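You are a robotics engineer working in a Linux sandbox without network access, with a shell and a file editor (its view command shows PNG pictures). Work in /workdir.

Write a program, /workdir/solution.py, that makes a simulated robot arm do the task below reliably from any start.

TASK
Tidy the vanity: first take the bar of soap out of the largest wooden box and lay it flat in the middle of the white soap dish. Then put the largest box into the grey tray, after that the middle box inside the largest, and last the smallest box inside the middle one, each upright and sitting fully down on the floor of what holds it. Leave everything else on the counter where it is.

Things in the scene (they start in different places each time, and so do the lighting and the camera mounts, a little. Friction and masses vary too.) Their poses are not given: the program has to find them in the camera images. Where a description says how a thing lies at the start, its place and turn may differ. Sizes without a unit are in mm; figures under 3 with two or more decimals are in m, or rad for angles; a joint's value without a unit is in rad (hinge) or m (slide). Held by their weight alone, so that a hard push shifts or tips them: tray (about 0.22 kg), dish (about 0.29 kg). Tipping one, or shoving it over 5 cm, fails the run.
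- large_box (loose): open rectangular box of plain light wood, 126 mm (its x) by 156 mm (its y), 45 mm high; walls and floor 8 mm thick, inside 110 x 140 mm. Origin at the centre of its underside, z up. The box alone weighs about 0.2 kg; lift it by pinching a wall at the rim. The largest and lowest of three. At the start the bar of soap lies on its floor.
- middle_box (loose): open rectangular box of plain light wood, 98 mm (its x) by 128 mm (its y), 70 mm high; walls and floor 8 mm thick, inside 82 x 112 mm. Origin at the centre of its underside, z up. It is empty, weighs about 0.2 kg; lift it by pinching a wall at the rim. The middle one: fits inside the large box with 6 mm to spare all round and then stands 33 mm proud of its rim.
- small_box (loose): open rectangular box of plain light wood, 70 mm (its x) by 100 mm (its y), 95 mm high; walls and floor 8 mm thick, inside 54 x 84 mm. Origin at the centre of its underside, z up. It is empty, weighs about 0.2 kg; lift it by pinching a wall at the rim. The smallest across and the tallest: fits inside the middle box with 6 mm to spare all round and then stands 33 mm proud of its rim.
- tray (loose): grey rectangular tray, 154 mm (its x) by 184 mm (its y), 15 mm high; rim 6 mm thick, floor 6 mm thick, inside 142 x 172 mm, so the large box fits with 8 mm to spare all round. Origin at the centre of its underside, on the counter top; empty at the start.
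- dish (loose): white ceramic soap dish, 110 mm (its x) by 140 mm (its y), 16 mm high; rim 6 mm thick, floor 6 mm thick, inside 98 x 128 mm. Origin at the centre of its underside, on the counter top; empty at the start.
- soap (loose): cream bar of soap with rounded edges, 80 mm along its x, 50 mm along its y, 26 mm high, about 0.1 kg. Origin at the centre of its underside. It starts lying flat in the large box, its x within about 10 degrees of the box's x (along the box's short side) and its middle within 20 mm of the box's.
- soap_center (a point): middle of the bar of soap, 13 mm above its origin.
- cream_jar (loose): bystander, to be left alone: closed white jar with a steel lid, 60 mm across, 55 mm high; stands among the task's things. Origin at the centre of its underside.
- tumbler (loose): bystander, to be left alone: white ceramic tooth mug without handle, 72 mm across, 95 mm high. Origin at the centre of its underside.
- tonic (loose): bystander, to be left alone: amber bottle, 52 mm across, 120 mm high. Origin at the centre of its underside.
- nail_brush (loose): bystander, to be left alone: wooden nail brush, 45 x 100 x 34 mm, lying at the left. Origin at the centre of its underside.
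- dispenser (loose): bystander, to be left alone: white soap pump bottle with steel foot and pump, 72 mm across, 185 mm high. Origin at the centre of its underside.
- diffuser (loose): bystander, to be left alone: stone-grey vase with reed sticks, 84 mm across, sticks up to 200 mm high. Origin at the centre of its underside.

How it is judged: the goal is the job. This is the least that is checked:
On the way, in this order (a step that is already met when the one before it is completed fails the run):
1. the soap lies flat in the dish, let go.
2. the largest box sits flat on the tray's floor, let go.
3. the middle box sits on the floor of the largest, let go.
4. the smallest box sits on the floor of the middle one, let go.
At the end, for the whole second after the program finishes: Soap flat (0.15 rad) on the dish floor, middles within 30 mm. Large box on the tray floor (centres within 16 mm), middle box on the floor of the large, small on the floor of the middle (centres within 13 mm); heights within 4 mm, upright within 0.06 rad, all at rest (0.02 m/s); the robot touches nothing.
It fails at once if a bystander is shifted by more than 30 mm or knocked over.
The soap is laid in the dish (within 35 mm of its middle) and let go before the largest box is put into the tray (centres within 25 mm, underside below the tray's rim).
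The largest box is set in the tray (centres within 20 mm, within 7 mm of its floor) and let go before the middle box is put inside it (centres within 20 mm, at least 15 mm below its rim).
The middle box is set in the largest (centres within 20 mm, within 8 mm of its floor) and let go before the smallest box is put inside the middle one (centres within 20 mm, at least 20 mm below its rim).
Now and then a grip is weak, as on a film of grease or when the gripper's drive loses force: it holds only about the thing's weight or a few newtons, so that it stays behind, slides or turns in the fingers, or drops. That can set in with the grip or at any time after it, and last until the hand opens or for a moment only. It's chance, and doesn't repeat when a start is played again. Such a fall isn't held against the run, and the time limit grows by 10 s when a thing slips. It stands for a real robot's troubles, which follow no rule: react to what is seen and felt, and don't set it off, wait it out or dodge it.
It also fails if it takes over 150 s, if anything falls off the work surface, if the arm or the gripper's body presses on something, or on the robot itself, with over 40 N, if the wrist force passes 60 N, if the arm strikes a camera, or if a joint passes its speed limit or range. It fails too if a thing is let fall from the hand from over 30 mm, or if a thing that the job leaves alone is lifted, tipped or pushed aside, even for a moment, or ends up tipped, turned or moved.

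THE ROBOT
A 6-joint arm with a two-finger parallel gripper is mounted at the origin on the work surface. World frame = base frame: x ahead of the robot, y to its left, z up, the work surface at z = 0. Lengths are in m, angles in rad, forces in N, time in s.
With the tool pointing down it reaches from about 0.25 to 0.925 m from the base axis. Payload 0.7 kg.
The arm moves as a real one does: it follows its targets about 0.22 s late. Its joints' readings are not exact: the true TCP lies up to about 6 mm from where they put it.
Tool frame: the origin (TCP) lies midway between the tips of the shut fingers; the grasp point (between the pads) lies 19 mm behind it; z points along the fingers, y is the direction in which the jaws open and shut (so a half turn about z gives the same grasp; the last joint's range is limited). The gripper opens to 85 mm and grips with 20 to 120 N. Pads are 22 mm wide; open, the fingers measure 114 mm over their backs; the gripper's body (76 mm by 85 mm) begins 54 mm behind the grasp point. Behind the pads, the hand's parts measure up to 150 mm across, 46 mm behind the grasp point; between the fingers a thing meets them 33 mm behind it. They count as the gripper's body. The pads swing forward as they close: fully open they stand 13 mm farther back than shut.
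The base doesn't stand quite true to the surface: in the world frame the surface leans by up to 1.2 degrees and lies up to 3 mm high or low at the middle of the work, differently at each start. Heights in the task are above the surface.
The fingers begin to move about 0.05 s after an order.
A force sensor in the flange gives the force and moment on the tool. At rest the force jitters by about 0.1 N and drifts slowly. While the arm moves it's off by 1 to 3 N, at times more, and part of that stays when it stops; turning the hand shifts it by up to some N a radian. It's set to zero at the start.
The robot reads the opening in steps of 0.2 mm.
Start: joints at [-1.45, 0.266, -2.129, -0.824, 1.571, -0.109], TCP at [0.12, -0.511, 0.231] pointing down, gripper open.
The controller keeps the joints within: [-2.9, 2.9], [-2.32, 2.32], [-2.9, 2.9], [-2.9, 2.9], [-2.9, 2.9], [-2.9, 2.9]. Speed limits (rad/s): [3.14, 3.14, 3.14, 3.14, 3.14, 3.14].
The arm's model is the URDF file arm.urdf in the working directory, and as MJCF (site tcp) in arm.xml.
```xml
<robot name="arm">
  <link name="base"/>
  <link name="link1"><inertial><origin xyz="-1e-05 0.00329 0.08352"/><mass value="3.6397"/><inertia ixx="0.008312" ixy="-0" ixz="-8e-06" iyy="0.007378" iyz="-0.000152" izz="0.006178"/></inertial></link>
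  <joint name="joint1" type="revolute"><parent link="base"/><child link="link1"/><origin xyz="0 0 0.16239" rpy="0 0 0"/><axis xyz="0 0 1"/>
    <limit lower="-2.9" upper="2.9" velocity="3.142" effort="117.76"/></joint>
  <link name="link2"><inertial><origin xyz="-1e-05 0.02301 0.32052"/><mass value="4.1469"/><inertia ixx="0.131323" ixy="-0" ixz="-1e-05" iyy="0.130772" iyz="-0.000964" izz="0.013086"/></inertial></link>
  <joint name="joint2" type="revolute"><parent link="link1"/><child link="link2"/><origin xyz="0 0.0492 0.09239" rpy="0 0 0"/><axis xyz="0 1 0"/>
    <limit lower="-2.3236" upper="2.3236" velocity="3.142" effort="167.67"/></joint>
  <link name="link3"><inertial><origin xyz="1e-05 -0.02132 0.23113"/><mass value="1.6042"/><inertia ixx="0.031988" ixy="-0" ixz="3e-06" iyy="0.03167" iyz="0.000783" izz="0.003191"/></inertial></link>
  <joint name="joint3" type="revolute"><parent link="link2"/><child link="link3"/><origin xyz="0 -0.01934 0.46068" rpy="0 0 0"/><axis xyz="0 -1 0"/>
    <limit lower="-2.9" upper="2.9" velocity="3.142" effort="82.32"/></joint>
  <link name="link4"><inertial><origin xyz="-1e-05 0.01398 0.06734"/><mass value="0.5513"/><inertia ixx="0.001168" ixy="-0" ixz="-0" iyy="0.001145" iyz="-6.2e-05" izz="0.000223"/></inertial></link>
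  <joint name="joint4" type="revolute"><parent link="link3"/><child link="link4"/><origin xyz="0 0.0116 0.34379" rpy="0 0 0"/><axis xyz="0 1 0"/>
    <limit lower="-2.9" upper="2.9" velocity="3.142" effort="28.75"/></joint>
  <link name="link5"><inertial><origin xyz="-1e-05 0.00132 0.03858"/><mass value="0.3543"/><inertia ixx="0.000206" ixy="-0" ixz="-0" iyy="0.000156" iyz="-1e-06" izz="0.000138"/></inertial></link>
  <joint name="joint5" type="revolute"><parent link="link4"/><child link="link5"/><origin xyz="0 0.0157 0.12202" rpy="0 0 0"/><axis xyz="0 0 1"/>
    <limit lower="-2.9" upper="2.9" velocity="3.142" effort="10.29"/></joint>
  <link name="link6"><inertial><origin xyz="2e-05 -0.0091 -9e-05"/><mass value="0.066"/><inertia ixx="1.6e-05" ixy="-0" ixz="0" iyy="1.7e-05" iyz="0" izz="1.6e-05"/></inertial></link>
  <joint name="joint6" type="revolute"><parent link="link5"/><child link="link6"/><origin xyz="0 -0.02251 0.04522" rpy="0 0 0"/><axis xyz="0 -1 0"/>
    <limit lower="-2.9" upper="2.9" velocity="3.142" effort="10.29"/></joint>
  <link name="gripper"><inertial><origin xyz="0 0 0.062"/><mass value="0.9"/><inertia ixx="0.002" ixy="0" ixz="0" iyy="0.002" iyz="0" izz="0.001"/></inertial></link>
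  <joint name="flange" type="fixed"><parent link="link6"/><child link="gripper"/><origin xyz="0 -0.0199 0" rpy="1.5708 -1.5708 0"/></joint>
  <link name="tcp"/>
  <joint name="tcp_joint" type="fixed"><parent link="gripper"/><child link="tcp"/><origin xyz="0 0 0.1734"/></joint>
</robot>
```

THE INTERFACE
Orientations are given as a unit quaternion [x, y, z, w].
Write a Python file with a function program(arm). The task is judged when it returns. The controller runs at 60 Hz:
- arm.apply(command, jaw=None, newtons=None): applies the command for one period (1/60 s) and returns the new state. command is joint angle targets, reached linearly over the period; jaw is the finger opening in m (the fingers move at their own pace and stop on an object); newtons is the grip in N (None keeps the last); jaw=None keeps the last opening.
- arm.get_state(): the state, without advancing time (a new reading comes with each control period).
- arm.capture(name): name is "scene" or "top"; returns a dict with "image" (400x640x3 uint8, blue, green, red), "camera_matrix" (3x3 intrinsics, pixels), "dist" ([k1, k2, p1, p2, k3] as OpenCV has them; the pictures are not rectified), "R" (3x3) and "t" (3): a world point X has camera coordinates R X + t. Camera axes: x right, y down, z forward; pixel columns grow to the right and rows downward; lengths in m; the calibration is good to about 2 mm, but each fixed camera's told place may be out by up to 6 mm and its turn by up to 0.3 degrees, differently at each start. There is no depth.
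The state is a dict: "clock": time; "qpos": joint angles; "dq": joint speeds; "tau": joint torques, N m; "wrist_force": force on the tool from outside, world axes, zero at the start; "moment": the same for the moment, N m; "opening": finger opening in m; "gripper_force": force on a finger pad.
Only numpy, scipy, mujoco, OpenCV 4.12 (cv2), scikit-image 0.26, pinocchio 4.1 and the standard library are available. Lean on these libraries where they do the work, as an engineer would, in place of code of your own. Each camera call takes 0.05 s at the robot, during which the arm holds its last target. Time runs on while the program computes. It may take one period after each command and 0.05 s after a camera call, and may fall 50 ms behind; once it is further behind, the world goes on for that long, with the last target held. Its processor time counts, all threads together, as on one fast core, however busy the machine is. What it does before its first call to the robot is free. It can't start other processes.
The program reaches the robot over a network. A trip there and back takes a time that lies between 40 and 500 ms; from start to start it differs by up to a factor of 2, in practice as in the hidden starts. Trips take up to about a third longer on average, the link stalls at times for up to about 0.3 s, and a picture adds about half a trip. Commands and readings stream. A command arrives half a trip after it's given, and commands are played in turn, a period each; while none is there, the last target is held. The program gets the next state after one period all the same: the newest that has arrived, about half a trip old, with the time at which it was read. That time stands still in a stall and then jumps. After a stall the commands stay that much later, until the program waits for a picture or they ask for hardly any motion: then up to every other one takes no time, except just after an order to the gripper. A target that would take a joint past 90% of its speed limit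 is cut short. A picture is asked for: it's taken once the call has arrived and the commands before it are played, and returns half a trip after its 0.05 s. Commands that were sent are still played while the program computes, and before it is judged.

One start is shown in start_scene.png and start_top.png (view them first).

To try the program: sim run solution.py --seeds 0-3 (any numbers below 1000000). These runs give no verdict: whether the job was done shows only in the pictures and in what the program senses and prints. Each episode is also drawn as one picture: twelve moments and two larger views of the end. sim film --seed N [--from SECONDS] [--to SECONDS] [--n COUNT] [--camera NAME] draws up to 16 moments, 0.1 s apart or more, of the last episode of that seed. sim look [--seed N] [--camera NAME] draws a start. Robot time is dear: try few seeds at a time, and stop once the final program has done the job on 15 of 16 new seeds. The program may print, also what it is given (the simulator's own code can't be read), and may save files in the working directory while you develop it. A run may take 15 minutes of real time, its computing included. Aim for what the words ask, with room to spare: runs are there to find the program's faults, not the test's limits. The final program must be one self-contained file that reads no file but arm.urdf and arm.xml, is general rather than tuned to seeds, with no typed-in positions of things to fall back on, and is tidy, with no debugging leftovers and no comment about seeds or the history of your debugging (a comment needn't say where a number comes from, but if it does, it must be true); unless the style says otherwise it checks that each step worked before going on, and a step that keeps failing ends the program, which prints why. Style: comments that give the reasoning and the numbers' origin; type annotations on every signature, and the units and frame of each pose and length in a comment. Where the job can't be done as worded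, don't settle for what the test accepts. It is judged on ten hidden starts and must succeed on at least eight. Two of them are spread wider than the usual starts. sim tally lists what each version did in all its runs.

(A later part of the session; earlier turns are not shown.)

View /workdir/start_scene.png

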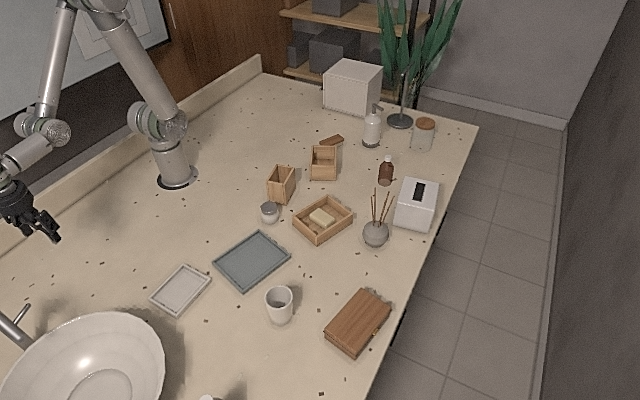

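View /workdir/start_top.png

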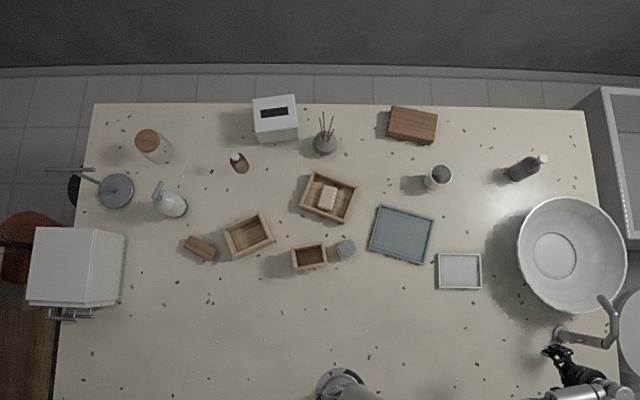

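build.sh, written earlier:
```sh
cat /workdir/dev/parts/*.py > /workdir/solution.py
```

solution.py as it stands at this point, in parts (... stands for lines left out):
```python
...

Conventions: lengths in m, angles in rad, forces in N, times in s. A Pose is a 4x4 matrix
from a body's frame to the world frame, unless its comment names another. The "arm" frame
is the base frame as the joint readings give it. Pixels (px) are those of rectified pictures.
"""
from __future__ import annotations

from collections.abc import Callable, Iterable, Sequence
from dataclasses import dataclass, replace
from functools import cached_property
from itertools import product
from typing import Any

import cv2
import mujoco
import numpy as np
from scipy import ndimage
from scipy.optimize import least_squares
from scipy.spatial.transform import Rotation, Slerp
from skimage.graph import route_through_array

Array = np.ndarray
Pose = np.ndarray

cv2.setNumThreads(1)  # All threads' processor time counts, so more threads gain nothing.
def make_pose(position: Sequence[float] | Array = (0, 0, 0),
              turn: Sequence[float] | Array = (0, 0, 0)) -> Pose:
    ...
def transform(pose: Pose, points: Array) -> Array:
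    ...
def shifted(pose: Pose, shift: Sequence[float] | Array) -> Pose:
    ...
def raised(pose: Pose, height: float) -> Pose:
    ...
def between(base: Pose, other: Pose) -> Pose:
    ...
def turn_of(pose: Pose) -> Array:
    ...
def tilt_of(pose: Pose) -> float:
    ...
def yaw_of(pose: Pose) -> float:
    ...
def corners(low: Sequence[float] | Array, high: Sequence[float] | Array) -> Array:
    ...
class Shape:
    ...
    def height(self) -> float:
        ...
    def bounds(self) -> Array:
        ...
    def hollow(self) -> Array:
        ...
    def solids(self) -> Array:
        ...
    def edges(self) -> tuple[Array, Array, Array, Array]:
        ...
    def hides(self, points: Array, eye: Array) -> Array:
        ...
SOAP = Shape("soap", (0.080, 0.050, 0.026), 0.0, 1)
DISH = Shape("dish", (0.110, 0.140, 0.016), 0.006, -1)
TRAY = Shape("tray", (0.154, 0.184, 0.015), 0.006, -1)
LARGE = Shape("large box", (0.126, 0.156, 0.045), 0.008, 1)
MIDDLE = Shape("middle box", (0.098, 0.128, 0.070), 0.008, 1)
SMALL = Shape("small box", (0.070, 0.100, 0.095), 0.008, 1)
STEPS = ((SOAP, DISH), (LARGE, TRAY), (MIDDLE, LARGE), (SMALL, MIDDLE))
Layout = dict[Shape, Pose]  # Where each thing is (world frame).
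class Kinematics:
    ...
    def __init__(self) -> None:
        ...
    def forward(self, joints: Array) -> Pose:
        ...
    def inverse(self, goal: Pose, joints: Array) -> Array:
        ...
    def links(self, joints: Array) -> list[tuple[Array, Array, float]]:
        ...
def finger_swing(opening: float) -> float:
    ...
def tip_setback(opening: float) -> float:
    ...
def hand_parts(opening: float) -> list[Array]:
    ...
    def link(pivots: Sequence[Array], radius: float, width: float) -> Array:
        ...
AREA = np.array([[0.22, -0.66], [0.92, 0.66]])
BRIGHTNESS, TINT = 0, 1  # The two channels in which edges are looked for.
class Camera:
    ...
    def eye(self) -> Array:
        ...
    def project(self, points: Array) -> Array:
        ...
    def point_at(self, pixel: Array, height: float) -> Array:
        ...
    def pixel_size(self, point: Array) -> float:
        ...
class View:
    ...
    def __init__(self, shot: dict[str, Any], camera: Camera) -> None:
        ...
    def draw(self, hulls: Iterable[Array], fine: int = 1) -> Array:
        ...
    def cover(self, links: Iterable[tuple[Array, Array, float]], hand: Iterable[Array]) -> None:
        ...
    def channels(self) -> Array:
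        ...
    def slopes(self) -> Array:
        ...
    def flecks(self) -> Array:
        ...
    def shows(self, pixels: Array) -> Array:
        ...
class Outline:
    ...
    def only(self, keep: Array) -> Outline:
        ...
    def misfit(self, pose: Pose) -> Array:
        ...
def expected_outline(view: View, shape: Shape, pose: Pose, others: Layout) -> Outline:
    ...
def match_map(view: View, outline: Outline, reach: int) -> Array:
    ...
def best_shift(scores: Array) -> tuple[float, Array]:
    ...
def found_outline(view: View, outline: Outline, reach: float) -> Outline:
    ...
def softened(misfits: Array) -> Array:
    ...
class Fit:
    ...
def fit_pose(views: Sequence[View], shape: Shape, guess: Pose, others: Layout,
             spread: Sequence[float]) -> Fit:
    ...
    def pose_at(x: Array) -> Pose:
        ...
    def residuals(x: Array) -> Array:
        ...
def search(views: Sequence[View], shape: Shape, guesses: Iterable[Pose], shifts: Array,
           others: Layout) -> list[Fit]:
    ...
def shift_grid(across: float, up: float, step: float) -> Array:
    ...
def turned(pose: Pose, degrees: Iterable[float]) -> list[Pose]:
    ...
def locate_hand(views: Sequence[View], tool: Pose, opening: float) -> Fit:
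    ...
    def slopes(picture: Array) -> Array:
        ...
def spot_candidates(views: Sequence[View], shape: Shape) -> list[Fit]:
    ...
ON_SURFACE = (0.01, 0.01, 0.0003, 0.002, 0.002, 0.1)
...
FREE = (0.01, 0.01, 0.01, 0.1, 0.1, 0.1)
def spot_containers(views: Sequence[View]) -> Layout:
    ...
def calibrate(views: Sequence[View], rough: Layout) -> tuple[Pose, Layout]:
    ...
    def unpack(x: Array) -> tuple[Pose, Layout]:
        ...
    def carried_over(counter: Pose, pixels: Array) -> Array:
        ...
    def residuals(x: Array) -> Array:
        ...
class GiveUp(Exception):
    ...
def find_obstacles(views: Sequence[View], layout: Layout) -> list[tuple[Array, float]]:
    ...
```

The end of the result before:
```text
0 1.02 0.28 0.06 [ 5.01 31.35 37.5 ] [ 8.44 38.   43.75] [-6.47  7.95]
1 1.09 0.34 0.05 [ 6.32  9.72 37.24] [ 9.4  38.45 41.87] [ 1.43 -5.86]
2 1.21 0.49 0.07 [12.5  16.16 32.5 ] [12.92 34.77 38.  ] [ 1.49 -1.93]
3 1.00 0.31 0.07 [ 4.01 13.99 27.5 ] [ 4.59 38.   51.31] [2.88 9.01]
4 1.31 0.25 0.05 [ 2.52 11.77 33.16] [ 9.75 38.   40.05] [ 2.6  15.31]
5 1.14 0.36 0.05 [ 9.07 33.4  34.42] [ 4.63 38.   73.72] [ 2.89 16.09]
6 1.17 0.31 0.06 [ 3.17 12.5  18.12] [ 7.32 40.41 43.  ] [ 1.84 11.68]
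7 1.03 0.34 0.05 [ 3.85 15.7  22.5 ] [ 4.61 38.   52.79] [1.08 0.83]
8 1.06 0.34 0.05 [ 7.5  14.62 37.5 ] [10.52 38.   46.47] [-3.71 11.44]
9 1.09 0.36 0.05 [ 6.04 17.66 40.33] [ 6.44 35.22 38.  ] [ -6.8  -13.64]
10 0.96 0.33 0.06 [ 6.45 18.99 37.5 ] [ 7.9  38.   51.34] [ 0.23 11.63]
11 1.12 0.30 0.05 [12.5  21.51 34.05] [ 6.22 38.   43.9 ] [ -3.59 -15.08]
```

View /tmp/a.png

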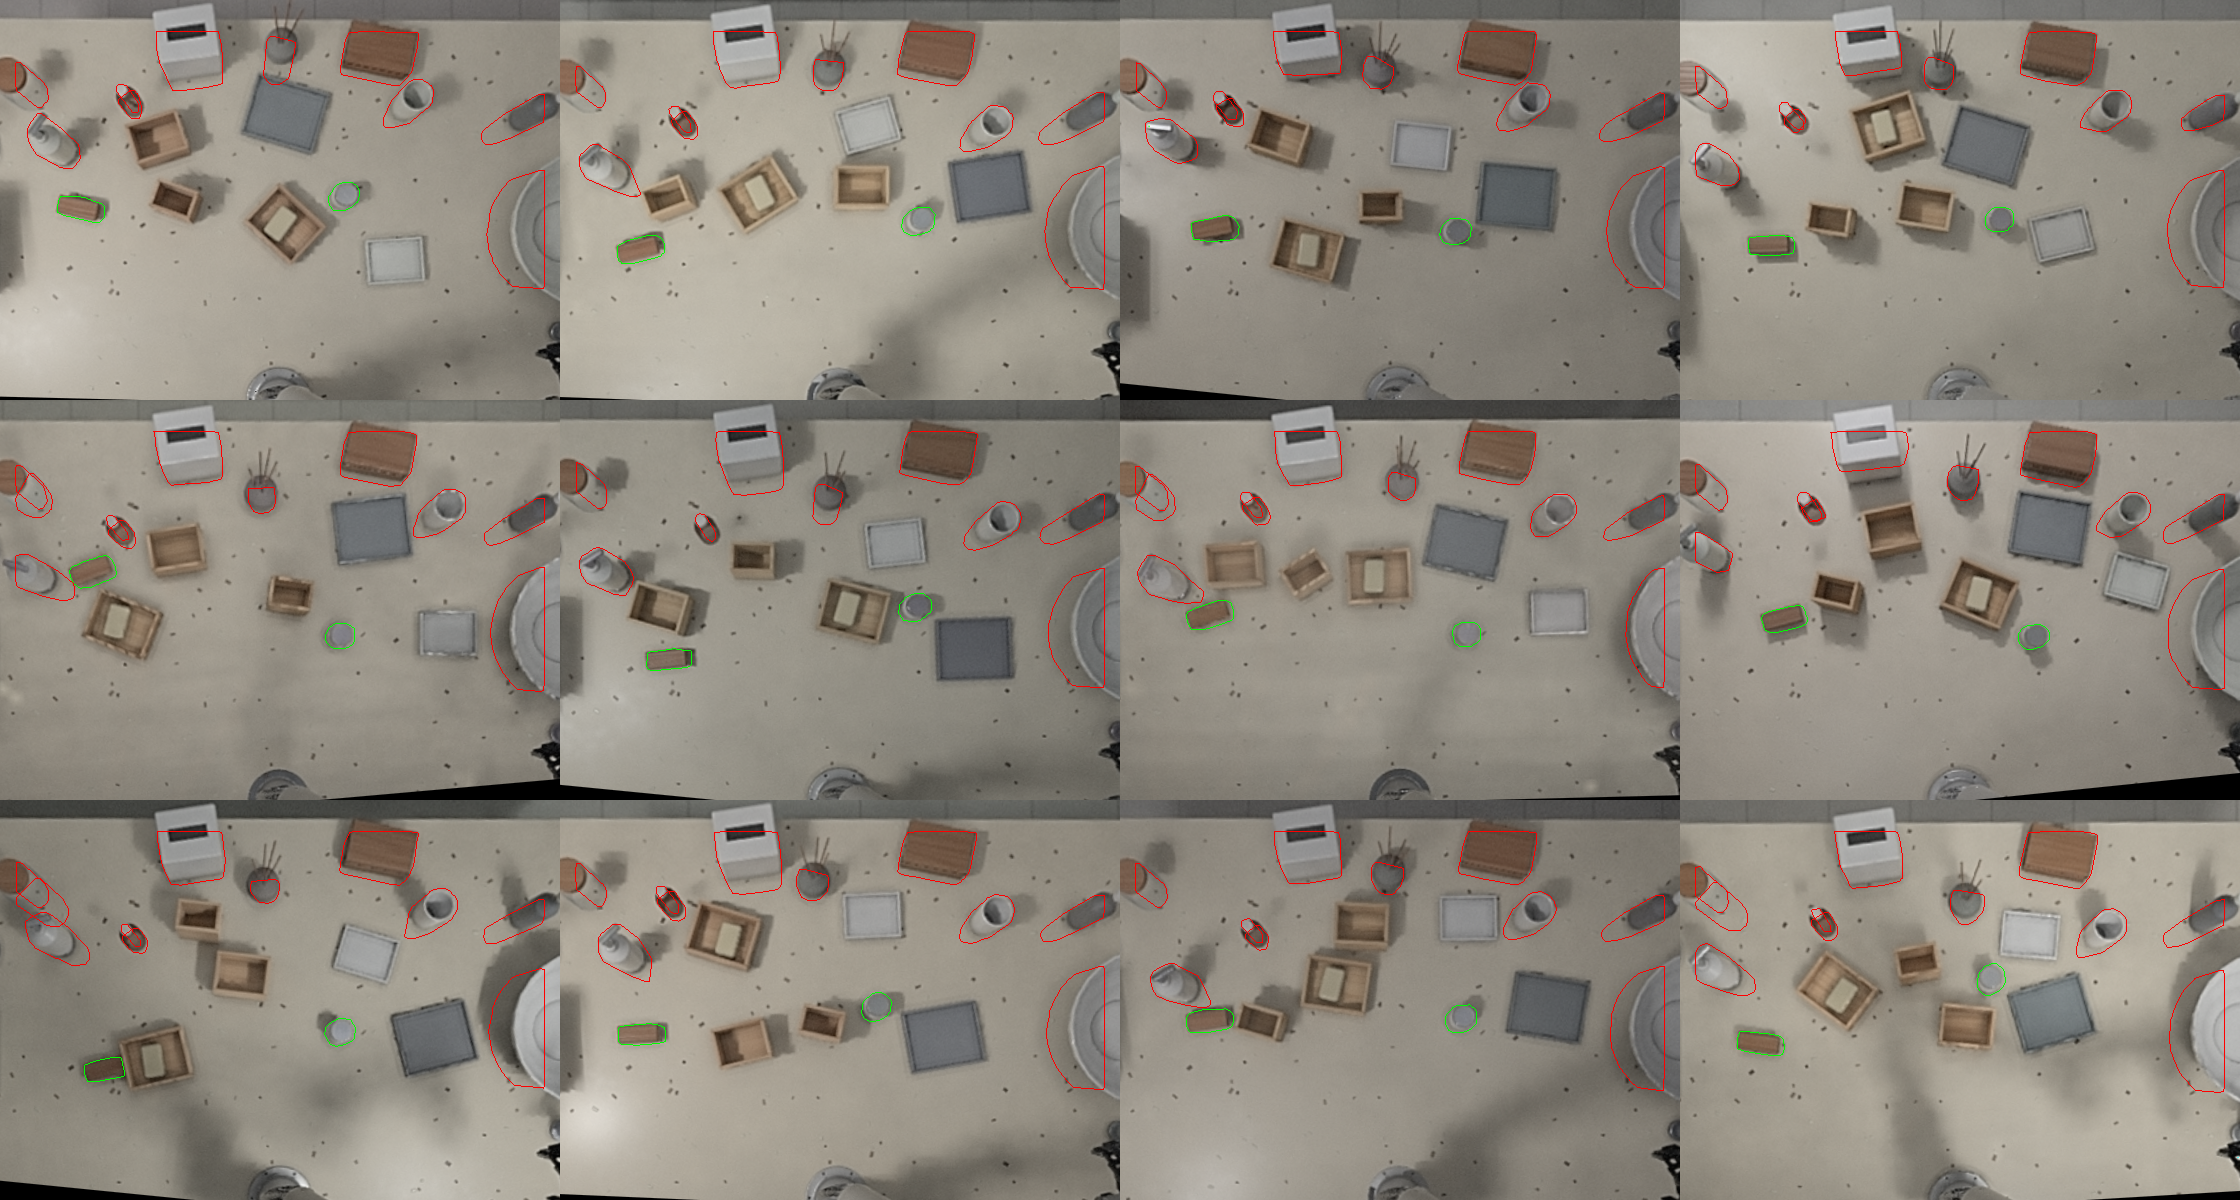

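```bash
cd /workdir; sed -i '/DBG.append(np.sort(mism/d' dev/parts/2_vision.py; cat > dev/parts/3_motion.py <<'E'


# -------------------------------------------------------------------------------- motion

PERIOD = 1 / 60     # s, the controller's
JOINT_LIMITS = np.array([2.88, 2.30, 2.88, 2.88, 2.88, 2.88])  # rad, just inside the controller's
# Distance (m) of the TCP from the base axis. Low down and nearer, the elbow is at its stop.
REACH = (0.33, 0.88)
TURN_SPEED = 1.3    # rad/s of the hand, under half the joints' limit


class Setback(Exception):
    """This try went wrong in a way that another may put right; the text says how."""


class Slip(Setback):
    """The held thing has moved in the fingers, or is gone."""


class Bump(Setback):
    """The hand or its load has met something where the way should be free."""


class Robot:
    """The arm and its hand, commanded in the world frame."""

    def __init__(self, arm: Any) -> None:
        self.arm = arm
        self.kinematics = Kinematics()
        self.state: dict[str, Any] = arm.get_state()
        self.joints = np.array(self.state["qpos"], float)  # rad, the last command
        self.forces: deque[Array] = deque([np.zeros(3)], maxlen=5)  # N, world; latest readings
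        self.base: Pose = np.eye(4)  # from the arm frame to the world, but for `offset`
        self.sightings: list[tuple[Array, Array]] = []  # TCP as read, and its error (m, world)
        self.grip: tuple[float, float] | None = None  # opening (m), pad force (N) while holding

    def offset(self, position: Array) -> Array:
        """Seen less read TCP position (m, world) at a position (m, world), interpolated
        between the sightings by a Gaussian process: about 6 mm common to all places,
        3 mm more that change over 0.4 m, and 0.7 mm of scatter in a sighting."""
        if not self.sightings:
            return np.zeros(3)
        places, errors = np.array(self.sightings).transpose(1, 0, 2)

        def covariance(a: Array) -> Array:
            return 6 ** 2 + 3 ** 2 * np.exp(-((a[..., None, :] - places) ** 2).sum(-1) / 0.4 ** 2 / 2)

        return covariance(position) @ np.linalg.solve(
            covariance(places) + 0.7 ** 2 * np.eye(len(places)), errors)

    def tool_at(self, joints: Array) -> Pose:
        """The TCP's pose (world) at the joints (rad)."""
        pose = self.base @ self.kinematics.forward(joints)
        return shifted(pose, self.offset(pose[:3, 3]))

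    @property
    def tool(self) -> Pose:
        """The TCP's commanded pose (world)."""
        return self.tool_at(self.joints)

    @property
    def sensed(self) -> Pose:
        """The TCP's pose (world) by the latest reading."""
        return self.tool_at(self.state["qpos"])

    @property
    def opening(self) -> float:
        """The fingers' opening (m) by the latest reading."""
        return min(self.state["opening"], 0.085)

    @property
    def force(self) -> Array:
        """The wrist force (N, world); the median of five readings takes out its spikes."""
        return np.median(self.forces, axis=0)

    def note_sighting(self, seen: Pose) -> None:
        """Learn from the TCP having been seen at a pose (world) while at rest."""
        read = (self.base @ self.kinematics.forward(self.state["qpos"]))[:3, 3]
        self.sightings.append((read, seen[:3, 3] - read))

    def step(self, jaw: float | None = None, newtons: float | None = None) -> None:
        """Send the current command for one period, and check that the grip still holds."""
        self.state = self.arm.apply(self.joints, jaw=jaw, newtons=newtons)
        self.forces.append(np.array(self.state["wrist_force"]))
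        if self.grip and abs(self.opening - self.grip[0]) > 0.003:
            self.grip = None
            raise Slip("the fingers' opening changed")

    def wait_until(self, done: Callable[[], bool], timeout: float) -> bool:
        """Hold still until `done` or for `timeout` (s); says whether it was done."""
        for _ in range(round(timeout / PERIOD)):
            self.step()
            if done():
                return True
        return False

    def settle(self) -> None:
        """Wait for the readings to catch up with the command: a round trip and the arm's
        lag, up to about 1 s. Friction can leave a joint about 0.001 rad short."""
        self.wait_until(lambda: np.abs(self.state["qpos"] - self.joints).max() < 0.0015
                        and np.abs(self.state["dq"]).max() < 0.01, 1.6)

    def follow(self, places: Array, goal: Pose, speed: float, limit: float = 15.0,
               shares: Array | None = None) -> None:
        """Move the TCP through `places` (m, world) at `speed` (m/s), turning it to the
        goal's attitude; `shares` says how much of the turn is done at each place.
        Raises Bump, after backing off, if the wrist force changes by over `limit` (N)."""
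        start = self.tool
        swing, lean = turn_between(start, goal)
        shares = np.linspace(0, 1, len(places)) if shares is None else shares
        knots = np.c_[places, shares]
        # A place given twice is a pause, long enough to keep the corner there sharp.
        spans = np.maximum(np.linalg.norm(np.diff(places, axis=0), axis=1) / speed,
                           np.diff(shares) * np.hypot(swing, np.linalg.norm(lean)) / TURN_SPEED)
        times = np.r_[0, np.cumsum(np.where(spans < 1e-9, 0.2, spans))]
        ticks = np.arange(-0.2, times[-1] + 0.2 + PERIOD, PERIOD)
        track = np.array([np.interp(ticks, times, column) for column in knots.T]).T
        for _ in range(2):  # Averaging twice over 0.2 s keeps the acceleration continuous.
            track = ndimage.uniform_filter1d(track, 12, axis=0, mode="nearest")
        to_arm, resting = np.linalg.inv(self.base), self.force
        for *place, share in track:
            pose = make_pose(turn=share * lean) @ make_pose(turn=(0, 0, share * swing)) @ start
            pose[:3, 3] = place - self.offset(np.array(place))
            joints = self.kinematics.inverse(to_arm @ pose, self.joints)
            if (np.abs(joints) > JOINT_LIMITS).any():
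                raise Setback("the way leads past a joint's range")
            self.joints = joints
            self.step()
            if np.linalg.norm(self.force - resting) > limit:
                self.back_off()
                raise Bump("the hand met something on its way")

    def move(self, goal: Pose, speed: float, limit: float = 15.0) -> None:
        """Move straight to a pose (world); see `follow`."""
        self.follow(np.array([self.tool[:3, 3], goal[:3, 3]]), goal, speed, limit)

    def back_off(self) -> None:
        """Return to where the arm was at the latest reading: the commands are ahead of it."""
        for joints in np.linspace(self.joints, self.state["qpos"], 13)[1:]:
            self.joints = joints
            self.step()

    def touch_down(self, depth: float, speed: float = 0.003) -> bool:
        """Creep down by at most `depth` (m) until the load is carried from below.

        The force is read up to 0.8 s late, in which the commands run on by under 3 mm at
        this speed (m/s). 4 N is above the sensor's wander and twice a box's weight."""
        start, resting = self.tool, self.force
        try:
            self.move(raised(start, -depth), speed, limit=4.0)
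        except Bump:
            return True
        self.settle()
        return bool(self.force[2] - resting[2] > 4.0)

    def close(self, newtons: float) -> None:
        """Shut the fingers and wait until they have stopped."""
        before, openings = self.opening, deque(maxlen=10)

        def stopped() -> bool:
            if not openings or openings[-1][0] != self.state["clock"]:  # The link may stall.
                openings.append((self.state["clock"], self.opening))
            return (len(openings) == 10 and self.opening < before - 0.002
                    and np.ptp([opening for _, opening in openings]) < 0.0003)

        self.step(jaw=0.0, newtons=newtons)
        self.wait_until(stopped, 2.5)

    def open(self, opening: float) -> None:
        """Let go, and wait until the fingers stand at the opening (m)."""
        self.grip = None
        self.step(jaw=opening)
        self.wait_until(lambda: abs(self.opening - opening) < 0.003, 2.0)


def turn_between(start: Pose, goal: Pose) -> tuple[float, Array]:
    """The hand's turn between two poses (world) as a swing about z (rad) and what is left
    (rotation vector, rad). The swing never passes yaw = pi, where the last joint's stop is."""
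    swing = yaw_of(goal) - yaw_of(start)
    return swing, turn_of(goal @ np.linalg.inv(make_pose(turn=(0, 0, swing)) @ start))


def within_reach(tool: Pose) -> bool:
    """Whether the arm can put its hand, pointing about down, at this pose (world). The last
    joint stands at about the bearing from the base less the hand's yaw."""
    x, y = tool[:2, 3]
    return REACH[0] < np.hypot(x, y) < REACH[1] and abs(np.arctan2(y, x) - yaw_of(tool)) < 2.6


# ------------------------------------------------------------------------------ planning

CELL = 0.005                        # m, the terrain grid's spacing
GRID_ORIGIN = np.array([-0.1, -0.85])  # m, world x and y of its first cell
GRID_SIZE = (240, 340)              # cells along x and y
HEADROOM = 0.02                     # m kept above everything passed over
ELBOW_ROOM = 0.015                  # m kept beside everything passed by


def lattice(low: Sequence[float] | Array, high: Sequence[float] | Array) -> Array:
    """Points at most 15 mm apart that fill a cuboid (m, in the frame of its corners)."""
    axes = [np.linspace(a, b, int(np.ceil((b - a) / 0.015)) + 1) for a, b in zip(low, high)]
    return np.stack(np.meshgrid(*axes), -1).reshape(-1, 3)


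def hand_underside(opening: float) -> Array:
    """Points (m, tool frame) that bound the hand from below at an opening (m): pads, the
    links behind them, the knuckles and the body, from the described sizes."""
    half = opening / 2
    return np.concatenate([lattice((-x, -y, -back), (x, y, -back)) for x, y, back in (
        (0.011, half + 0.0145, 0.0), (0.02, half + 0.033, 0.04), (0.02, 0.075, 0.06),
        (0.043, 0.043, 0.073))])


class Terrain:
    """How high things stand on the counter (m, world), widened by a margin all round."""

    def __init__(self, obstacles: Sequence[tuple[Array, float]], layout: Layout,
                 margin: float) -> None:
        def draw(footprints: Iterable[tuple[Array, float]]) -> Array:
            heights = np.zeros(GRID_SIZE, np.float32)
            for outline, height in sorted(footprints, key=lambda footprint: footprint[1]):
                cells = np.round((outline - GRID_ORIGIN) / CELL).astype(np.int32)[:, ::-1]
                cv2.fillConvexPoly(heights, cv2.convexHull(cells), float(height))
            size = 2 * round(margin / CELL) + 1
            return cv2.dilate(heights, cv2.getStructuringElement(cv2.MORPH_ELLIPSE, (size, size)))

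        boxes = [transform(pose, corners(*shape.bounds)) for shape, pose in layout.items()]
        self.bystanders = draw(obstacles)
        self.heights = np.maximum(self.bystanders,
                                  draw((box[:, :2], box[:, 2].max()) for box in boxes))

    @staticmethod
    def under(heights: Array, points: Array) -> Array:
        """The map's heights (m) at points (m, world; only x and y count)."""
        cells = np.round((points[..., :2] - GRID_ORIGIN) / CELL).astype(int)
        return heights[cells[..., 0].clip(0, GRID_SIZE[0] - 1), cells[..., 1].clip(0, GRID_SIZE[1] - 1)]

    def gap(self, points: Array) -> float:
        """The least height (m) of any of the points (m, world) above the terrain."""
        return float((points[:, 2] - self.under(self.heights, points)).min())

    @staticmethod
    def lowest(heights: Array, reaches: Array) -> Array:
        """For every second cell, the lowest TCP height (m) at which all points `reaches`
        (m from the TCP, world axes) are above the map's heights."""
        pad = 50  # cells; more than any load reaches out
        padded, lowest = np.pad(heights, pad), np.zeros_like(heights[::2, ::2])
        cells = np.round(reaches[:, :2] / CELL).astype(int) + pad
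        for (i, j), z in zip(cells.tolist(), reaches[:, 2].tolist()):
            np.maximum(lowest, padded[i:i + GRID_SIZE[0]:2, j:j + GRID_SIZE[1]:2] - z, out=lowest)
        return lowest

    def route(self, start: Pose, goal: Pose, load: Array, stay_low: bool) -> tuple[Array, Array]:
        """A way for the TCP between two poses (world) that keeps `load` (points, m, tool
        frame) clear: its places (m, world) and the share of the turn done at each.

        With `stay_low` it goes round things rather than over them and keeps near the
        counter, so that a load that slips falls a short way, onto nothing, and stays upright."""
        swing, _ = turn_between(start, goal)

        def reaches(share: float) -> Array:
            return load @ (make_pose(turn=(0, 0, (share - 1) * swing)) @ goal)[:3, :3].T

        swept = np.concatenate([reaches(share) for share in (0.1, 0.5, 0.9)])
        lowest = self.lowest(self.heights, swept)
        xy = np.moveaxis(np.indices(lowest.shape), 0, 2) * 2 * CELL + GRID_ORIGIN
        radius = np.linalg.norm(xy, axis=2)
        cost = 1 + 100.0 * ((radius < REACH[0] + 0.02) | (radius > REACH[1]) | (xy[..., 0] < 0))
        if stay_low:  # 50 mm higher costs as much as three times the way; a bystander, more.
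            cost += 40 * (lowest - lowest.min())
            cost += 3 * (self.lowest(self.bystanders, swept) > lowest.min() + 0.01)
        else:
            cost += 40 * (lowest - max(start[2, 3], goal[2, 3])).clip(0)
        ends = [np.round((pose[:2, 3] - GRID_ORIGIN) / (2 * CELL)).astype(int) for pose in (start, goal)]
        way = np.array([xy[cell] for cell in route_through_array(cost, *ends)[0]])
        way = np.r_[[start[:2, 3]], way[1:-1], [goal[:2, 3]]]
        # Mirroring the ends before smoothing leaves them where they are.
        way = ndimage.gaussian_filter1d(np.pad(way, ((12, 12), (0, 0)), "reflect", reflect_type="odd"),
                                        3, axis=0)[12:-12]
        along = np.r_[0, np.cumsum(np.linalg.norm(np.diff(way, axis=0), axis=1) + 1e-6)]
        shares = along / along[-1]
        needed = np.array([HEADROOM - self.gap(reaches(share) + [*place, 0])
                           for place, share in zip(way, shares)])
        if not stay_low:
            needed = np.maximum(needed, start[2, 3] + shares * (goal[2, 3] - start[2, 3]))
        needed[[0, -1]] = np.maximum(needed[[0, -1]], (start[2, 3], goal[2, 3]))
        # Be at height 20 mm early, as the arm lags and cuts corners, and climb at most 0.7:1.
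        heights = (needed - 0.7 * (np.abs(along[:, None] - along) - 0.02).clip(0)).max(1)
        return np.c_[way, heights], shares
E
cat > dev/parts/4_task.py <<'E'


# ---------------------------------------------------------------------------------- task

PINCH_DEPTH = 0.024    # m below the rim; a nested box stands 33 mm proud, which leaves 9 mm
PINCH_OPENING = 0.034  # m; 13 mm either side of a wall, and still fits the small box's 54 mm
FINGER = 0.0145        # m, a finger's thickness: (114 - 85) / 2 mm
BOX_GRIP, SOAP_GRIP = 60.0, 40.0  # N
TRAVEL_SPEED, CARRY_SPEED, NEAR_SPEED = 0.35, 0.22, 0.08  # m/s
TRIES = 4              # per step
POINTING_DOWN = make_pose(turn=(np.pi, 0, 0))


@dataclass
class Grasp:
    """How to take a thing, and how it is to lie in its holder."""

    tool: Pose      # the TCP, in the thing's frame
    opening: float  # m, of the fingers on the way in and out
    width: float    # m, of what is then between them
    seat: Pose      # the thing, in the holder's frame


def soap_grasps(layout: Layout) -> list[tuple[Pose, float, float]]:
    """TCP poses (soap's frame), openings and widths (m) for taking the soap across its width.
    Where a wall is near, that finger goes down the middle of the gap."""
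    soap, width = layout[SOAP], SOAP.size[1]
    play = np.array([0.011, 0.011])  # m from the soap to the finger on its -y and +y side
    for holder in (LARGE, DISH):
        inside = between(layout[holder], soap)
        if (np.abs(inside[:2, 3]) < holder.hollow[1, :2]).all():
            for i, side in enumerate((-1, 1)):
                pads = transform(inside, np.array([[x, side * width / 2, 0] for x in (-0.011, 0.011)]))
                outward = side * inside[:2, 1] + 1e-9
                gap = ((np.sign(outward) * holder.hollow[1, :2] - pads[:, :2]) / outward).min()
                play[i] = np.clip((gap - FINGER) / 2, 0.003, play[i])
    # Shut on the soap, the fingertips are 7 mm above its underside.
    place = (0, (play[1] - play[0]) / 2, 0.007 - tip_setback(width))
    return [(make_pose(place) @ POINTING_DOWN, width + play.sum(), width)]


def wall_grasps(box: Shape) -> list[tuple[Pose, float, float]]:
    """TCP poses (box's frame), openings and widths (m) for pinching each wall's middle,
    where the box's weight doesn't twist it about the pads."""
    grasps = []
    for axis, side in product((0, 1), (-1, 1)):
        place = np.array([0, 0, box.height - PINCH_DEPTH])
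        place[axis] = side * (box.size[axis] - box.wall) / 2
        grasps.append((make_pose(place, (0, 0, (1 - axis) * np.pi / 2)) @ POINTING_DOWN,
                       PINCH_OPENING, box.wall))
    return grasps


class Job:
    """What is known of the scene, and the steps that tidy it."""

    def __init__(self, arm: Any) -> None:
        self.robot = Robot(arm)
        self.cameras: dict[str, Camera] = {}
        self.layout: Layout = {}
        self.obstacles: list[tuple[Array, float]] = []

    def look(self) -> list[View]:
        """The top and the scene view, taken with the arm at rest."""
        robot, views = self.robot, []
        for _ in range(18):  # A picture is taken when the commands are played; the arm lags.
            robot.step()
        for name in ("top", "scene"):
            shot = robot.arm.capture(name)
            if name not in self.cameras:
                told = np.eye(4)
                told[:3, :3], told[:3, 3] = shot["R"], np.ravel(shot["t"])
                self.cameras[name] = Camera(np.array(shot["camera_matrix"]), np.linalg.inv(told))
            views.append(View(shot, self.cameras[name]))
        robot.step()
        self.mask_robot(views)
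        return views

    def mask_robot(self, views: Sequence[View]) -> None:
        robot = self.robot
        tool = robot.sensed
        base = tool @ np.linalg.inv(robot.kinematics.forward(robot.state["qpos"]))
        links = [(transform(base, start), transform(base, end), radius)
                 for start, end, radius in robot.kinematics.links(robot.state["qpos"])]
        for view in views:
            view.cover(links, [transform(tool, part) for part in hand_parts(robot.opening)])

    def sight_hand(self, views: Sequence[View]) -> bool:
        """Find the hand in the views and learn the arm's error there; says if it was found."""
        before = self.robot.sensed
        hand = locate_hand(views, before, self.robot.opening)
        LOG('hand', before[:3, 3], (hand.pose - before)[:3, 3] * 1e3, DBG.pop())
        if hand.support > 0.3:
            self.robot.note_sighting(hand.pose)
            self.mask_robot(views)
        return hand.support > 0.3

    def survey(self) -> None:
        """Find everything, and make the counter's surface the world's z = 0."""
        views = self.look()
        counter, layout = calibrate(views, spot_containers(views))
        self.robot.base = np.linalg.inv(counter)
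        for camera in self.cameras.values():
            camera.pose = between(counter, camera.pose)
        self.layout = {shape: between(counter, pose) for shape, pose in layout.items()}
        # Searched for twice as far from the box's middle and heading as it is said to lie.
        guesses = turned(raised(self.layout[LARGE], LARGE.wall), range(-24, 25, 4))
        guess = search(views, SOAP, guesses, shift_grid(0.04, 0, 0.002), self.layout)[0]
        self.layout[SOAP] = fit_pose(views, SOAP, guess.pose, self.layout, ON_SURFACE).pose
        for shape, pose in self.layout.items():
            if fit_pose(views, shape, pose, self.layout, ON_SURFACE).support < 0.45:
                raise GiveUp(f"the {shape.name} is not to be seen clearly")
        self.obstacles = find_obstacles(views, self.layout)

    def terrain(self, margin: float, *without: Shape) -> Terrain:
        return Terrain(self.obstacles, {shape: pose for shape, pose in self.layout.items()
                                        if shape not in without}, margin)

    def choose_grasp(self, thing: Shape, holder: Shape) -> Grasp:
        """The grasp that leaves the hand most room at both ends and the thing in view."""
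        terrains = [self.terrain(margin, thing, *([LARGE, DISH] if thing is SOAP else []))
                    for margin in (0.0, 0.01, 0.02)]
        # The soap goes lengthwise in the dish, as the boxes do in each other.
        seats = turned(make_pose((0, 0, holder.wall)), (90, 270) if thing is SOAP else (0, 180))
        options = []
        for (tool, opening, width), seat in product(
                soap_grasps(self.layout) if thing is SOAP else wall_grasps(thing), seats):
            for flipped in turned(tool, (0, 180)):
                things = (self.layout[thing], self.layout[holder] @ seat)
                tools = [pose @ flipped for pose in things]
                if not all(map(within_reach, tools)):
                    continue
                hand = hand_underside(opening)
                cost = sum(weight * (terrain.gap(transform(pose, hand)) < 0.003) for pose in tools
                           for weight, terrain in zip((20, 5, 1), terrains))
                # With the hand on the robot's side of a box, neither camera's view is blocked.
                outward = things[1][:2, 3] / np.linalg.norm(things[1][:2, 3])
                cost += 15 * (tools[1] - things[1])[:2, 3] @ outward
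                cost += 15 * np.linalg.norm(tool[:2, 3])  # the weight's leverage on the pads
                cost += 0.5 * abs(turn_between(*tools)[0])
                cost += 0.1 * abs(turn_between(self.robot.tool, tools[0])[0])
                options.append((cost, Grasp(flipped, opening, width, seat)))
        if not options:
            raise GiveUp(f"the {thing.name} or the {holder.name} is out of reach")
        cost, grasp = min(options, key=lambda option: option[0])
        LOG('grasp', thing.name, cost, grasp.tool[:3, 3] * 1e3, grasp.opening)
        return grasp

    def travel(self, goal: Pose, opening: float) -> None:
        """Take the empty hand to a pose (world), or above it if there's no room at it."""
        robot = self.robot
        robot.step(jaw=opening)
        places, shares = self.terrain(ELBOW_ROOM).route(
            robot.tool, goal, hand_underside(max(opening, robot.opening)), stay_low=False)
        self.follow_route(places, shares, goal, TRAVEL_SPEED)

    def follow_route(self, places: Array, shares: Array, goal: Pose, speed: float) -> None:
        """Rise straight to the route's first place (m, world), then follow it."""
        start = self.robot.tool[:3, 3]
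        if places[0, 2] - start[2] > 0.003:
            places, shares = np.r_[[start, places[0]], places], np.r_[0, 0, shares]
        else:
            places[0] = start
        self.robot.follow(places, goal, speed, shares=shares)

    def remeasure(self, views: Sequence[View], shape: Shape) -> Fit:
        """A thing that lies flat, found again within 12 mm and 6 degrees of where it was."""
        pose = self.layout[shape]
        guess = search(views, shape, turned(pose, range(-6, 7, 2)), shift_grid(0.012, 0, 0.001),
                       self.layout)[0]
        fit = fit_pose(views, shape, guess.pose, self.layout, ON_SURFACE)
        free = fit_pose(views, shape, fit.pose, self.layout, FREE)
        LOG('remeasure', shape.name, guess.support, fit.support, (fit.pose - pose)[:3, 3] * 1e3, np.degrees(turn_of(between(pose, fit.pose))[2]),
            'free', free.support, (free.pose - fit.pose)[:3, 3] * 1e3, np.degrees(turn_of(between(fit.pose, free.pose))))
        return fit

    def transfer(self, thing: Shape, holder: Shape, previous) -> None:
        robot = self.robot
        grasp = self.choose_grasp(thing, holder)
        hover = self.layout[thing] @ grasp.tool @ make_pose((0, 0, -0.06))
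        self.travel(hover, grasp.opening)
        views = self.look()
        self.sight_hand(views)
        self.remeasure(views, thing)
        if previous:
            self.layout[previous] = self.remeasure(views, previous).pose
        target = self.layout[thing] @ grasp.tool
        robot.move(target @ make_pose((0, 0, -0.04)), 0.15)
        robot.move(target, NEAR_SPEED)
        robot.settle()
        robot.close(SOAP_GRIP if thing is SOAP else BOX_GRIP)
        LOG('closed', robot.opening, robot.state['gripper_force'])
        if abs(robot.opening - grasp.width) > 0.004:
            raise Setback("missed")
        robot.grip = robot.opening, robot.state["gripper_force"]
        held = np.linalg.inv(grasp.tool)
        if thing is SOAP:
            held[1, 3] = 0
        load = np.r_[hand_underside(grasp.width),
                     transform(held, lattice(thing.bounds[0], thing.bounds[1] * [1, 1, 0]))]
        seat = self.layout[holder] @ grasp.seat
        depth = holder.height - holder.wall
        above = raised(seat, depth + 0.015) @ np.linalg.inv(held)
        places, shares = self.terrain(ELBOW_ROOM, thing).route(robot.tool, above, load, True)
        robot.move(raised(robot.tool, places[0, 2] - robot.tool[2, 3]), 0.12)
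        robot.settle()
        LOG('lifted', places[:, 2].max(), places[-1, 2] - above[2, 3])
        self.follow_route(places, shares, above, CARRY_SPEED)
        views = self.look()
        self.sight_hand(views)
        pose = robot.sensed @ held
        guess = search(views, thing, [pose], shift_grid(0.004, 0.004, 0.001), self.layout)[0]
        fit = fit_pose(views, thing, guess.pose, self.layout, (0.004, 0.004, 0.004, 0.03, 0.03, 0.02))
        LOG('held', guess.support, (guess.pose - pose)[:3, 3] * 1e3, fit.support, (fit.pose - pose)[:3, 3] * 1e3, np.degrees(turn_of(between(pose, fit.pose))),
            [len(expected_outline(v, thing, pose, self.layout).points) for v in views])
        target = seat @ np.linalg.inv(held)
        robot.move(raised(target, depth + 0.008), NEAR_SPEED)
        robot.move(raised(target, depth - 0.003), 0.03)
        robot.settle()
        LOG('rim', robot.force)
        robot.move(raised(target, 0.003), NEAR_SPEED)
        robot.settle()
        touched = robot.touch_down(0.008)
        LOG('touch', touched, (robot.tool - target)[2, 3] * 1e3)
        robot.open(grasp.opening)
        self.layout[thing] = seat
        robot.move(raised(robot.tool, 0.045), 0.15)


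def program(arm: Any) -> None:
    job = Job(arm)
    JOB.append(job)
    try:
        job.survey()
        previous = None
        for thing, holder in STEPS:
            job.transfer(thing, holder, previous)
            previous = thing
        job.travel(make_pose((0.4, 0.1, 0.2)) @ POINTING_DOWN, 0.03)
        job.remeasure(job.look(), SMALL)
    except (GiveUp, Setback) as reason:
        print(f"Stopped: {reason}")
        job.robot.wait_until(lambda: False, 1.0)
        job.look()


JOB = []
def LOG(*a):
    np.set_printoptions(precision=2, suppress=True, linewidth=200)
    print(f"{JOB[-1].robot.state['clock']:.1f}", *[f'{x:.4g}' if isinstance(x, (float, np.floating)) else x for x in a])
E
sed -i 's/^from collections.abc/from collections import deque\nfrom collections.abc/; s/import Rotation, Slerp/import Rotation/' dev/parts/1_geom.py
cat > dev/wrap.txt <<'E'


_inner = program
def program(arm):
    import pickle, hashlib
    rec = dict(log=[], shots=[])
    class W:
        def get_state(s): return arm.get_state()
        def apply(s, q, jaw=None, newtons=None):
            st = arm.apply(q, jaw=jaw, newtons=newtons); rec['log'].append((np.array(q), jaw, newtons, st)); return st
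        def capture(s, n):
            c = arm.capture(n); rec['shots'].append((len(rec['log']), n, c, {k.name: v.copy() for k, v in JOB[-1].layout.items()} if 'JOB' in globals() else None)); return c
    try: _inner(W())
    finally:
        name = hashlib.md5(np.round(rec['shots'][0][2]['t'], 4).tobytes()).hexdigest()[:5]
        print('log', name); pickle.dump(rec, open(f'dev/data/run_{name}.pkl', 'wb'))
E
echo 'cat /workdir/solution.py /workdir/dev/wrap.txt > /workdir/dev/logged.py' >> dev/build.sh; sh dev/build.sh; time sim run dev/logged.py --seeds 0-1
```

```text
seed 0: ran (89.94 s, 2.15 s of it while the program computed)
  peaks (forces smoothed over 0.04 s; joint_speed as a share of its limit): {'wrist_N': 20.75, 'joint_speed': 0.53}
  printed:
    1.4 grasp soap 0.4967 [ 0.   -0.06  3.89] 0.07188
    6.8 hand [0.44 0.   0.08] [ 1.   -5.25  0.  ] [0.3  0.48]
    6.8 remeasure soap 0.873 0.7368 [-0.85  0.13 -0.02] -1.692 free 0.95 [ 0.83 -0.26 -1.31] [ 0.45 -2.99 -0.33]
    10.1 closed 0.0493 41.79
    12.3 lifted 0.06889 0.005
    16.0 hand [ 0.35 -0.28  0.04] [-1.25  2.   -1.75] [0.56 0.53]
    16.0 held 0.4523 [-4.  1.  1.] 0.8235 [-3.79  0.62  1.23] [ 0.09 -0.29  0.22] [8, 9]
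    18.0 rim [ 0.56  0.48 -0.87]
    21.8 touch True -1.591
    23.3 grasp large box 0.3447 [-59.   0.  21.] 0.034
    26.4 hand [0.39 0.03 0.08] [ 5.5  -8.75  7.75] [0.11 0.64]
    26.4 remeasure large box 0.7591 0.843 [-0.1  -0.03 -0.05] 0.1316 free 0.8372 [-0.68  0.2  -0.22] [-0.5   0.45  0.13]
    26.4 remeasure soap 0.6865 0.7111 [ 1.56 -1.36 -0.02] -0.1862 free 0.6923 [-3.03 -1.24 -4.16] [-2.98  1.13 -0.18]
    29.7 closed 0.006794 61.77
    31.7 lifted 0.241 0.19
    35.2 hand [0.65 0.   0.24] [  5.25 -10.5    3.25] [0.39 0.36]
    35.2 held 0.6243 [-4.  3. -4.] 0.7677 [-4.54  1.13 -4.01] [-2.05  0.69 -0.  ] [66, 91]
    39.5 rim [ 1.78 -0.54 -1.58]
    42.9 touch True 4.913
    44.3 grasp middle box 1.178 [  0. -60.  46.] 0.034
    48.0 hand [0.66 0.24 0.11] [-1.25  4.75 -2.75] [0.59 0.42]
    48.0 remeasure middle box 0.8874 0.9429 [0.13 0.23 0.08] 0.09036 free 0.9712 [ 0.72 -0.93  0.52] [-0.56 -0.36 -0.08]
    48.0 remeasure large box 0.7907 0.8039 [-2.01  5.16 -0.18] -0.4687 free 0.7824 [ 0.31  0.36 -0.74] [ 0.22 -0.28 -0.19]
    51.2 closed 0.006952 62.12
    52.9 lifted 0.1168 0.005016
    56.6 hand [ 0.69 -0.07  0.12] [-3.    5.75 -5.  ] [0.62 0.4 ]
    56.6 held 0.798 [0. 0. 0.] 0.8875 [-0.27  1.13  0.41] [-0.32  0.35 -0.54] [40, 40]
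    58.6 rim [-4.93 -1.05 -1.74]
    63.2 touch True -2.356
    64.5 grasp small box 0.1954 [-31.   0.  71.] 0.034
    67.8 hand [0.46 0.26 0.13] [ 3.75 -4.25  3.75] [0.59 0.64]
    67.8 remeasure small box 0.7931 0.8367 [0.14 0.21 0.  ] 0.4295 free 0.8485 [-0.65 -0.44 -0.25] [-0.54  0.12  0.4 ]
    67.8 remeasure middle box 0.9056 0.9474 [ 1.54 -1.59 -0.07] -0.6616 free 0.9699 [-0.07 -0.25 -0.24] [-0.26 -0.01  0.06]
    71.0 closed 0.006952 61.1
    72.4 lifted 0.1748 0.005004
    76.1 hand [ 0.68 -0.    0.17] [-1.5   3.75 -3.5 ] [0.51 0.53]
    76.1 held 0.7593 [-4.  2.  0.] 0.8679 [-3.92  0.85 -0.02] [ 0.2   0.26 -0.11] [9, 42]
    78.0 rim [-3.89 -8.04 -1.75]
    83.5 touch False -4.84
    88.2 remeasure small box 0.8633 0.9462 [-2.11 -3.51 -0.08] -0.9355 free 0.9462 [-0.19  0.59 -0.35] [ 0.24  0.17 -0.03]
    log 1d54c
seed 1: ran (101.43 s, 2.0 s of it while the program computed)
  peaks (forces smoothed over 0.04 s; joint_speed as a share of its limit): {'wrist_N': 13.13, 'joint_speed': 0.55}
  printed:
    1.8 grasp soap 0.8777 [0.   0.   3.89] 0.072
    8.4 hand [0.51 0.2  0.07] [-1.25  0.5  -1.  ] [0.46 0.68]
    8.4 remeasure soap 0.8374 0.7857 [-3.25  1.33  0.  ] 1.463 free 0.7857 [ 0.39 -0.13 -0.54] [-1.21 -0.6   0.56]
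    11.7 closed 0.0493 42.96
    13.6 lifted 0.06889 0.005
    17.7 hand [ 0.68 -0.07  0.04] [-1.25  2.75 -3.75] [0.66 0.66]
    17.7 held 0.334 [-2.  4.  4.] 0.9286 [-4.28  5.11  3.69] [-0.11  0.05  0.14] [7, 7]
    19.8 rim [-3.9   4.84 -1.19]
    23.9 touch True -1.526
    25.5 grasp large box 0.4801 [-59.   0.  21.] 0.034
    28.8 hand [0.46 0.17 0.08] [ 2.25 -2.    1.25] [0.58 0.7 ]
    28.8 remeasure large box 0.7174 0.7193 [ 0.12  0.18 -0.02] 0.01091 free 0.7209 [ 0.96 -0.53  0.3 ] [-1.44 -0.9  -0.19]
    28.8 remeasure soap 0.7476 0.7045 [-3.81  5.99 -0.  ] 0.5396 free 0.7727 [-1.96  1.36  0.76] [ 3.19 -2.94 -0.14]
    32.4 closed 0.006952 61.05
    33.9 lifted 0.241 0.1163
    40.1 hand [ 0.47 -0.38  0.17] [-1.25  2.75 -3.25] [0.48 0.55]
    40.1 held 0.7883 [ 0. -4. -3.] 0.8421 [-0.74 -2.77 -3.25] [ 1.27  0.39 -0.19] [75, 95]
    43.8 rim [-3.3   5.26 -2.24]
    46.5 touch True 2.52
    48.1 grasp middle box 0.2772 [-45.   0.  46.] 0.034
    51.6 hand [ 0.48 -0.05  0.11] [ 0.25 -1.    3.  ] [0.48 0.72]
    51.6 remeasure middle box 0.7379 0.7481 [ 0.1   0.13 -0.03] 0.249 free 0.7634 [ 0.24 -0.18 -0.3 ] [-0.23 -0.31 -0.2 ]
    51.6 remeasure large box 0.828 0.779 [ 0.   -3.24 -0.26] -0.2452 free 0.8439 [-0.24 -0.07 -1.1 ] [-0.17 -0.09 -0.01]
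    55.1 closed 0.006952 61.45
    56.7 lifted 0.121 0.005044
    60.8 hand [ 0.48 -0.38  0.12] [0.   0.75 0.5 ] [0.44 0.56]
    60.8 held 0.8168 [-1. -3. -1.] 0.8812 [-0.18 -2.46  0.94] [ 0.06 -0.2   0.02] [43, 60]
    63.0 rim [-2.99  5.53 -2.34]
    69.5 touch True -5.188
    71.0 grasp small box 0.2614 [-31.   0.  71.] 0.034
    75.9 hand [0.46 0.4  0.13] [ 0.5  -0.75 -2.  ] [0.57 0.68]
    75.9 remeasure small box 0.6597 0.7551 [ 0.09 -1.28 -0.01] 0.294 free 0.7396 [-0.15 -0.56 -0.22] [-0.45  0.34 -0.32]
    75.9 remeasure middle box 0.8965 0.8797 [ 0.26 -2.89 -0.22] -0.3663 free 0.8872 [-0.24 -0.11 -0.89] [-0.19 -0.    0.15]
    79.3 closed 0.006794 61.82
    80.8 lifted 0.1746 0.005044
    86.9 hand [ 0.5  -0.38  0.17] [ 0.25  0.5  -1.25] [0.46 0.55]
    86.9 held 0.7825 [ 0. -3.  0.] 0.8254 [-1.41 -1.65 -2.18] [ 0.2  -0.29 -0.14] [20, 44]
    89.0 rim [-3.62  5.85 -1.26]
    93.9 touch True -1.106
    99.6 remeasure small box 0.8886 0.957 [ 1.37 -4.18 -0.04] -0.5136 free 0.957 [ 0.36  0.5  -0.17] [ 0.24 -0.27 -0.07]
    log 45054
seed 0 drawn, picture: /workdir/pics/film_15_0.png
seed 1 drawn, picture: /workdir/pics/film_15_1.png
2 run

real	1m52.574s
user	0m0.036s
sys	0m0.008s
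```

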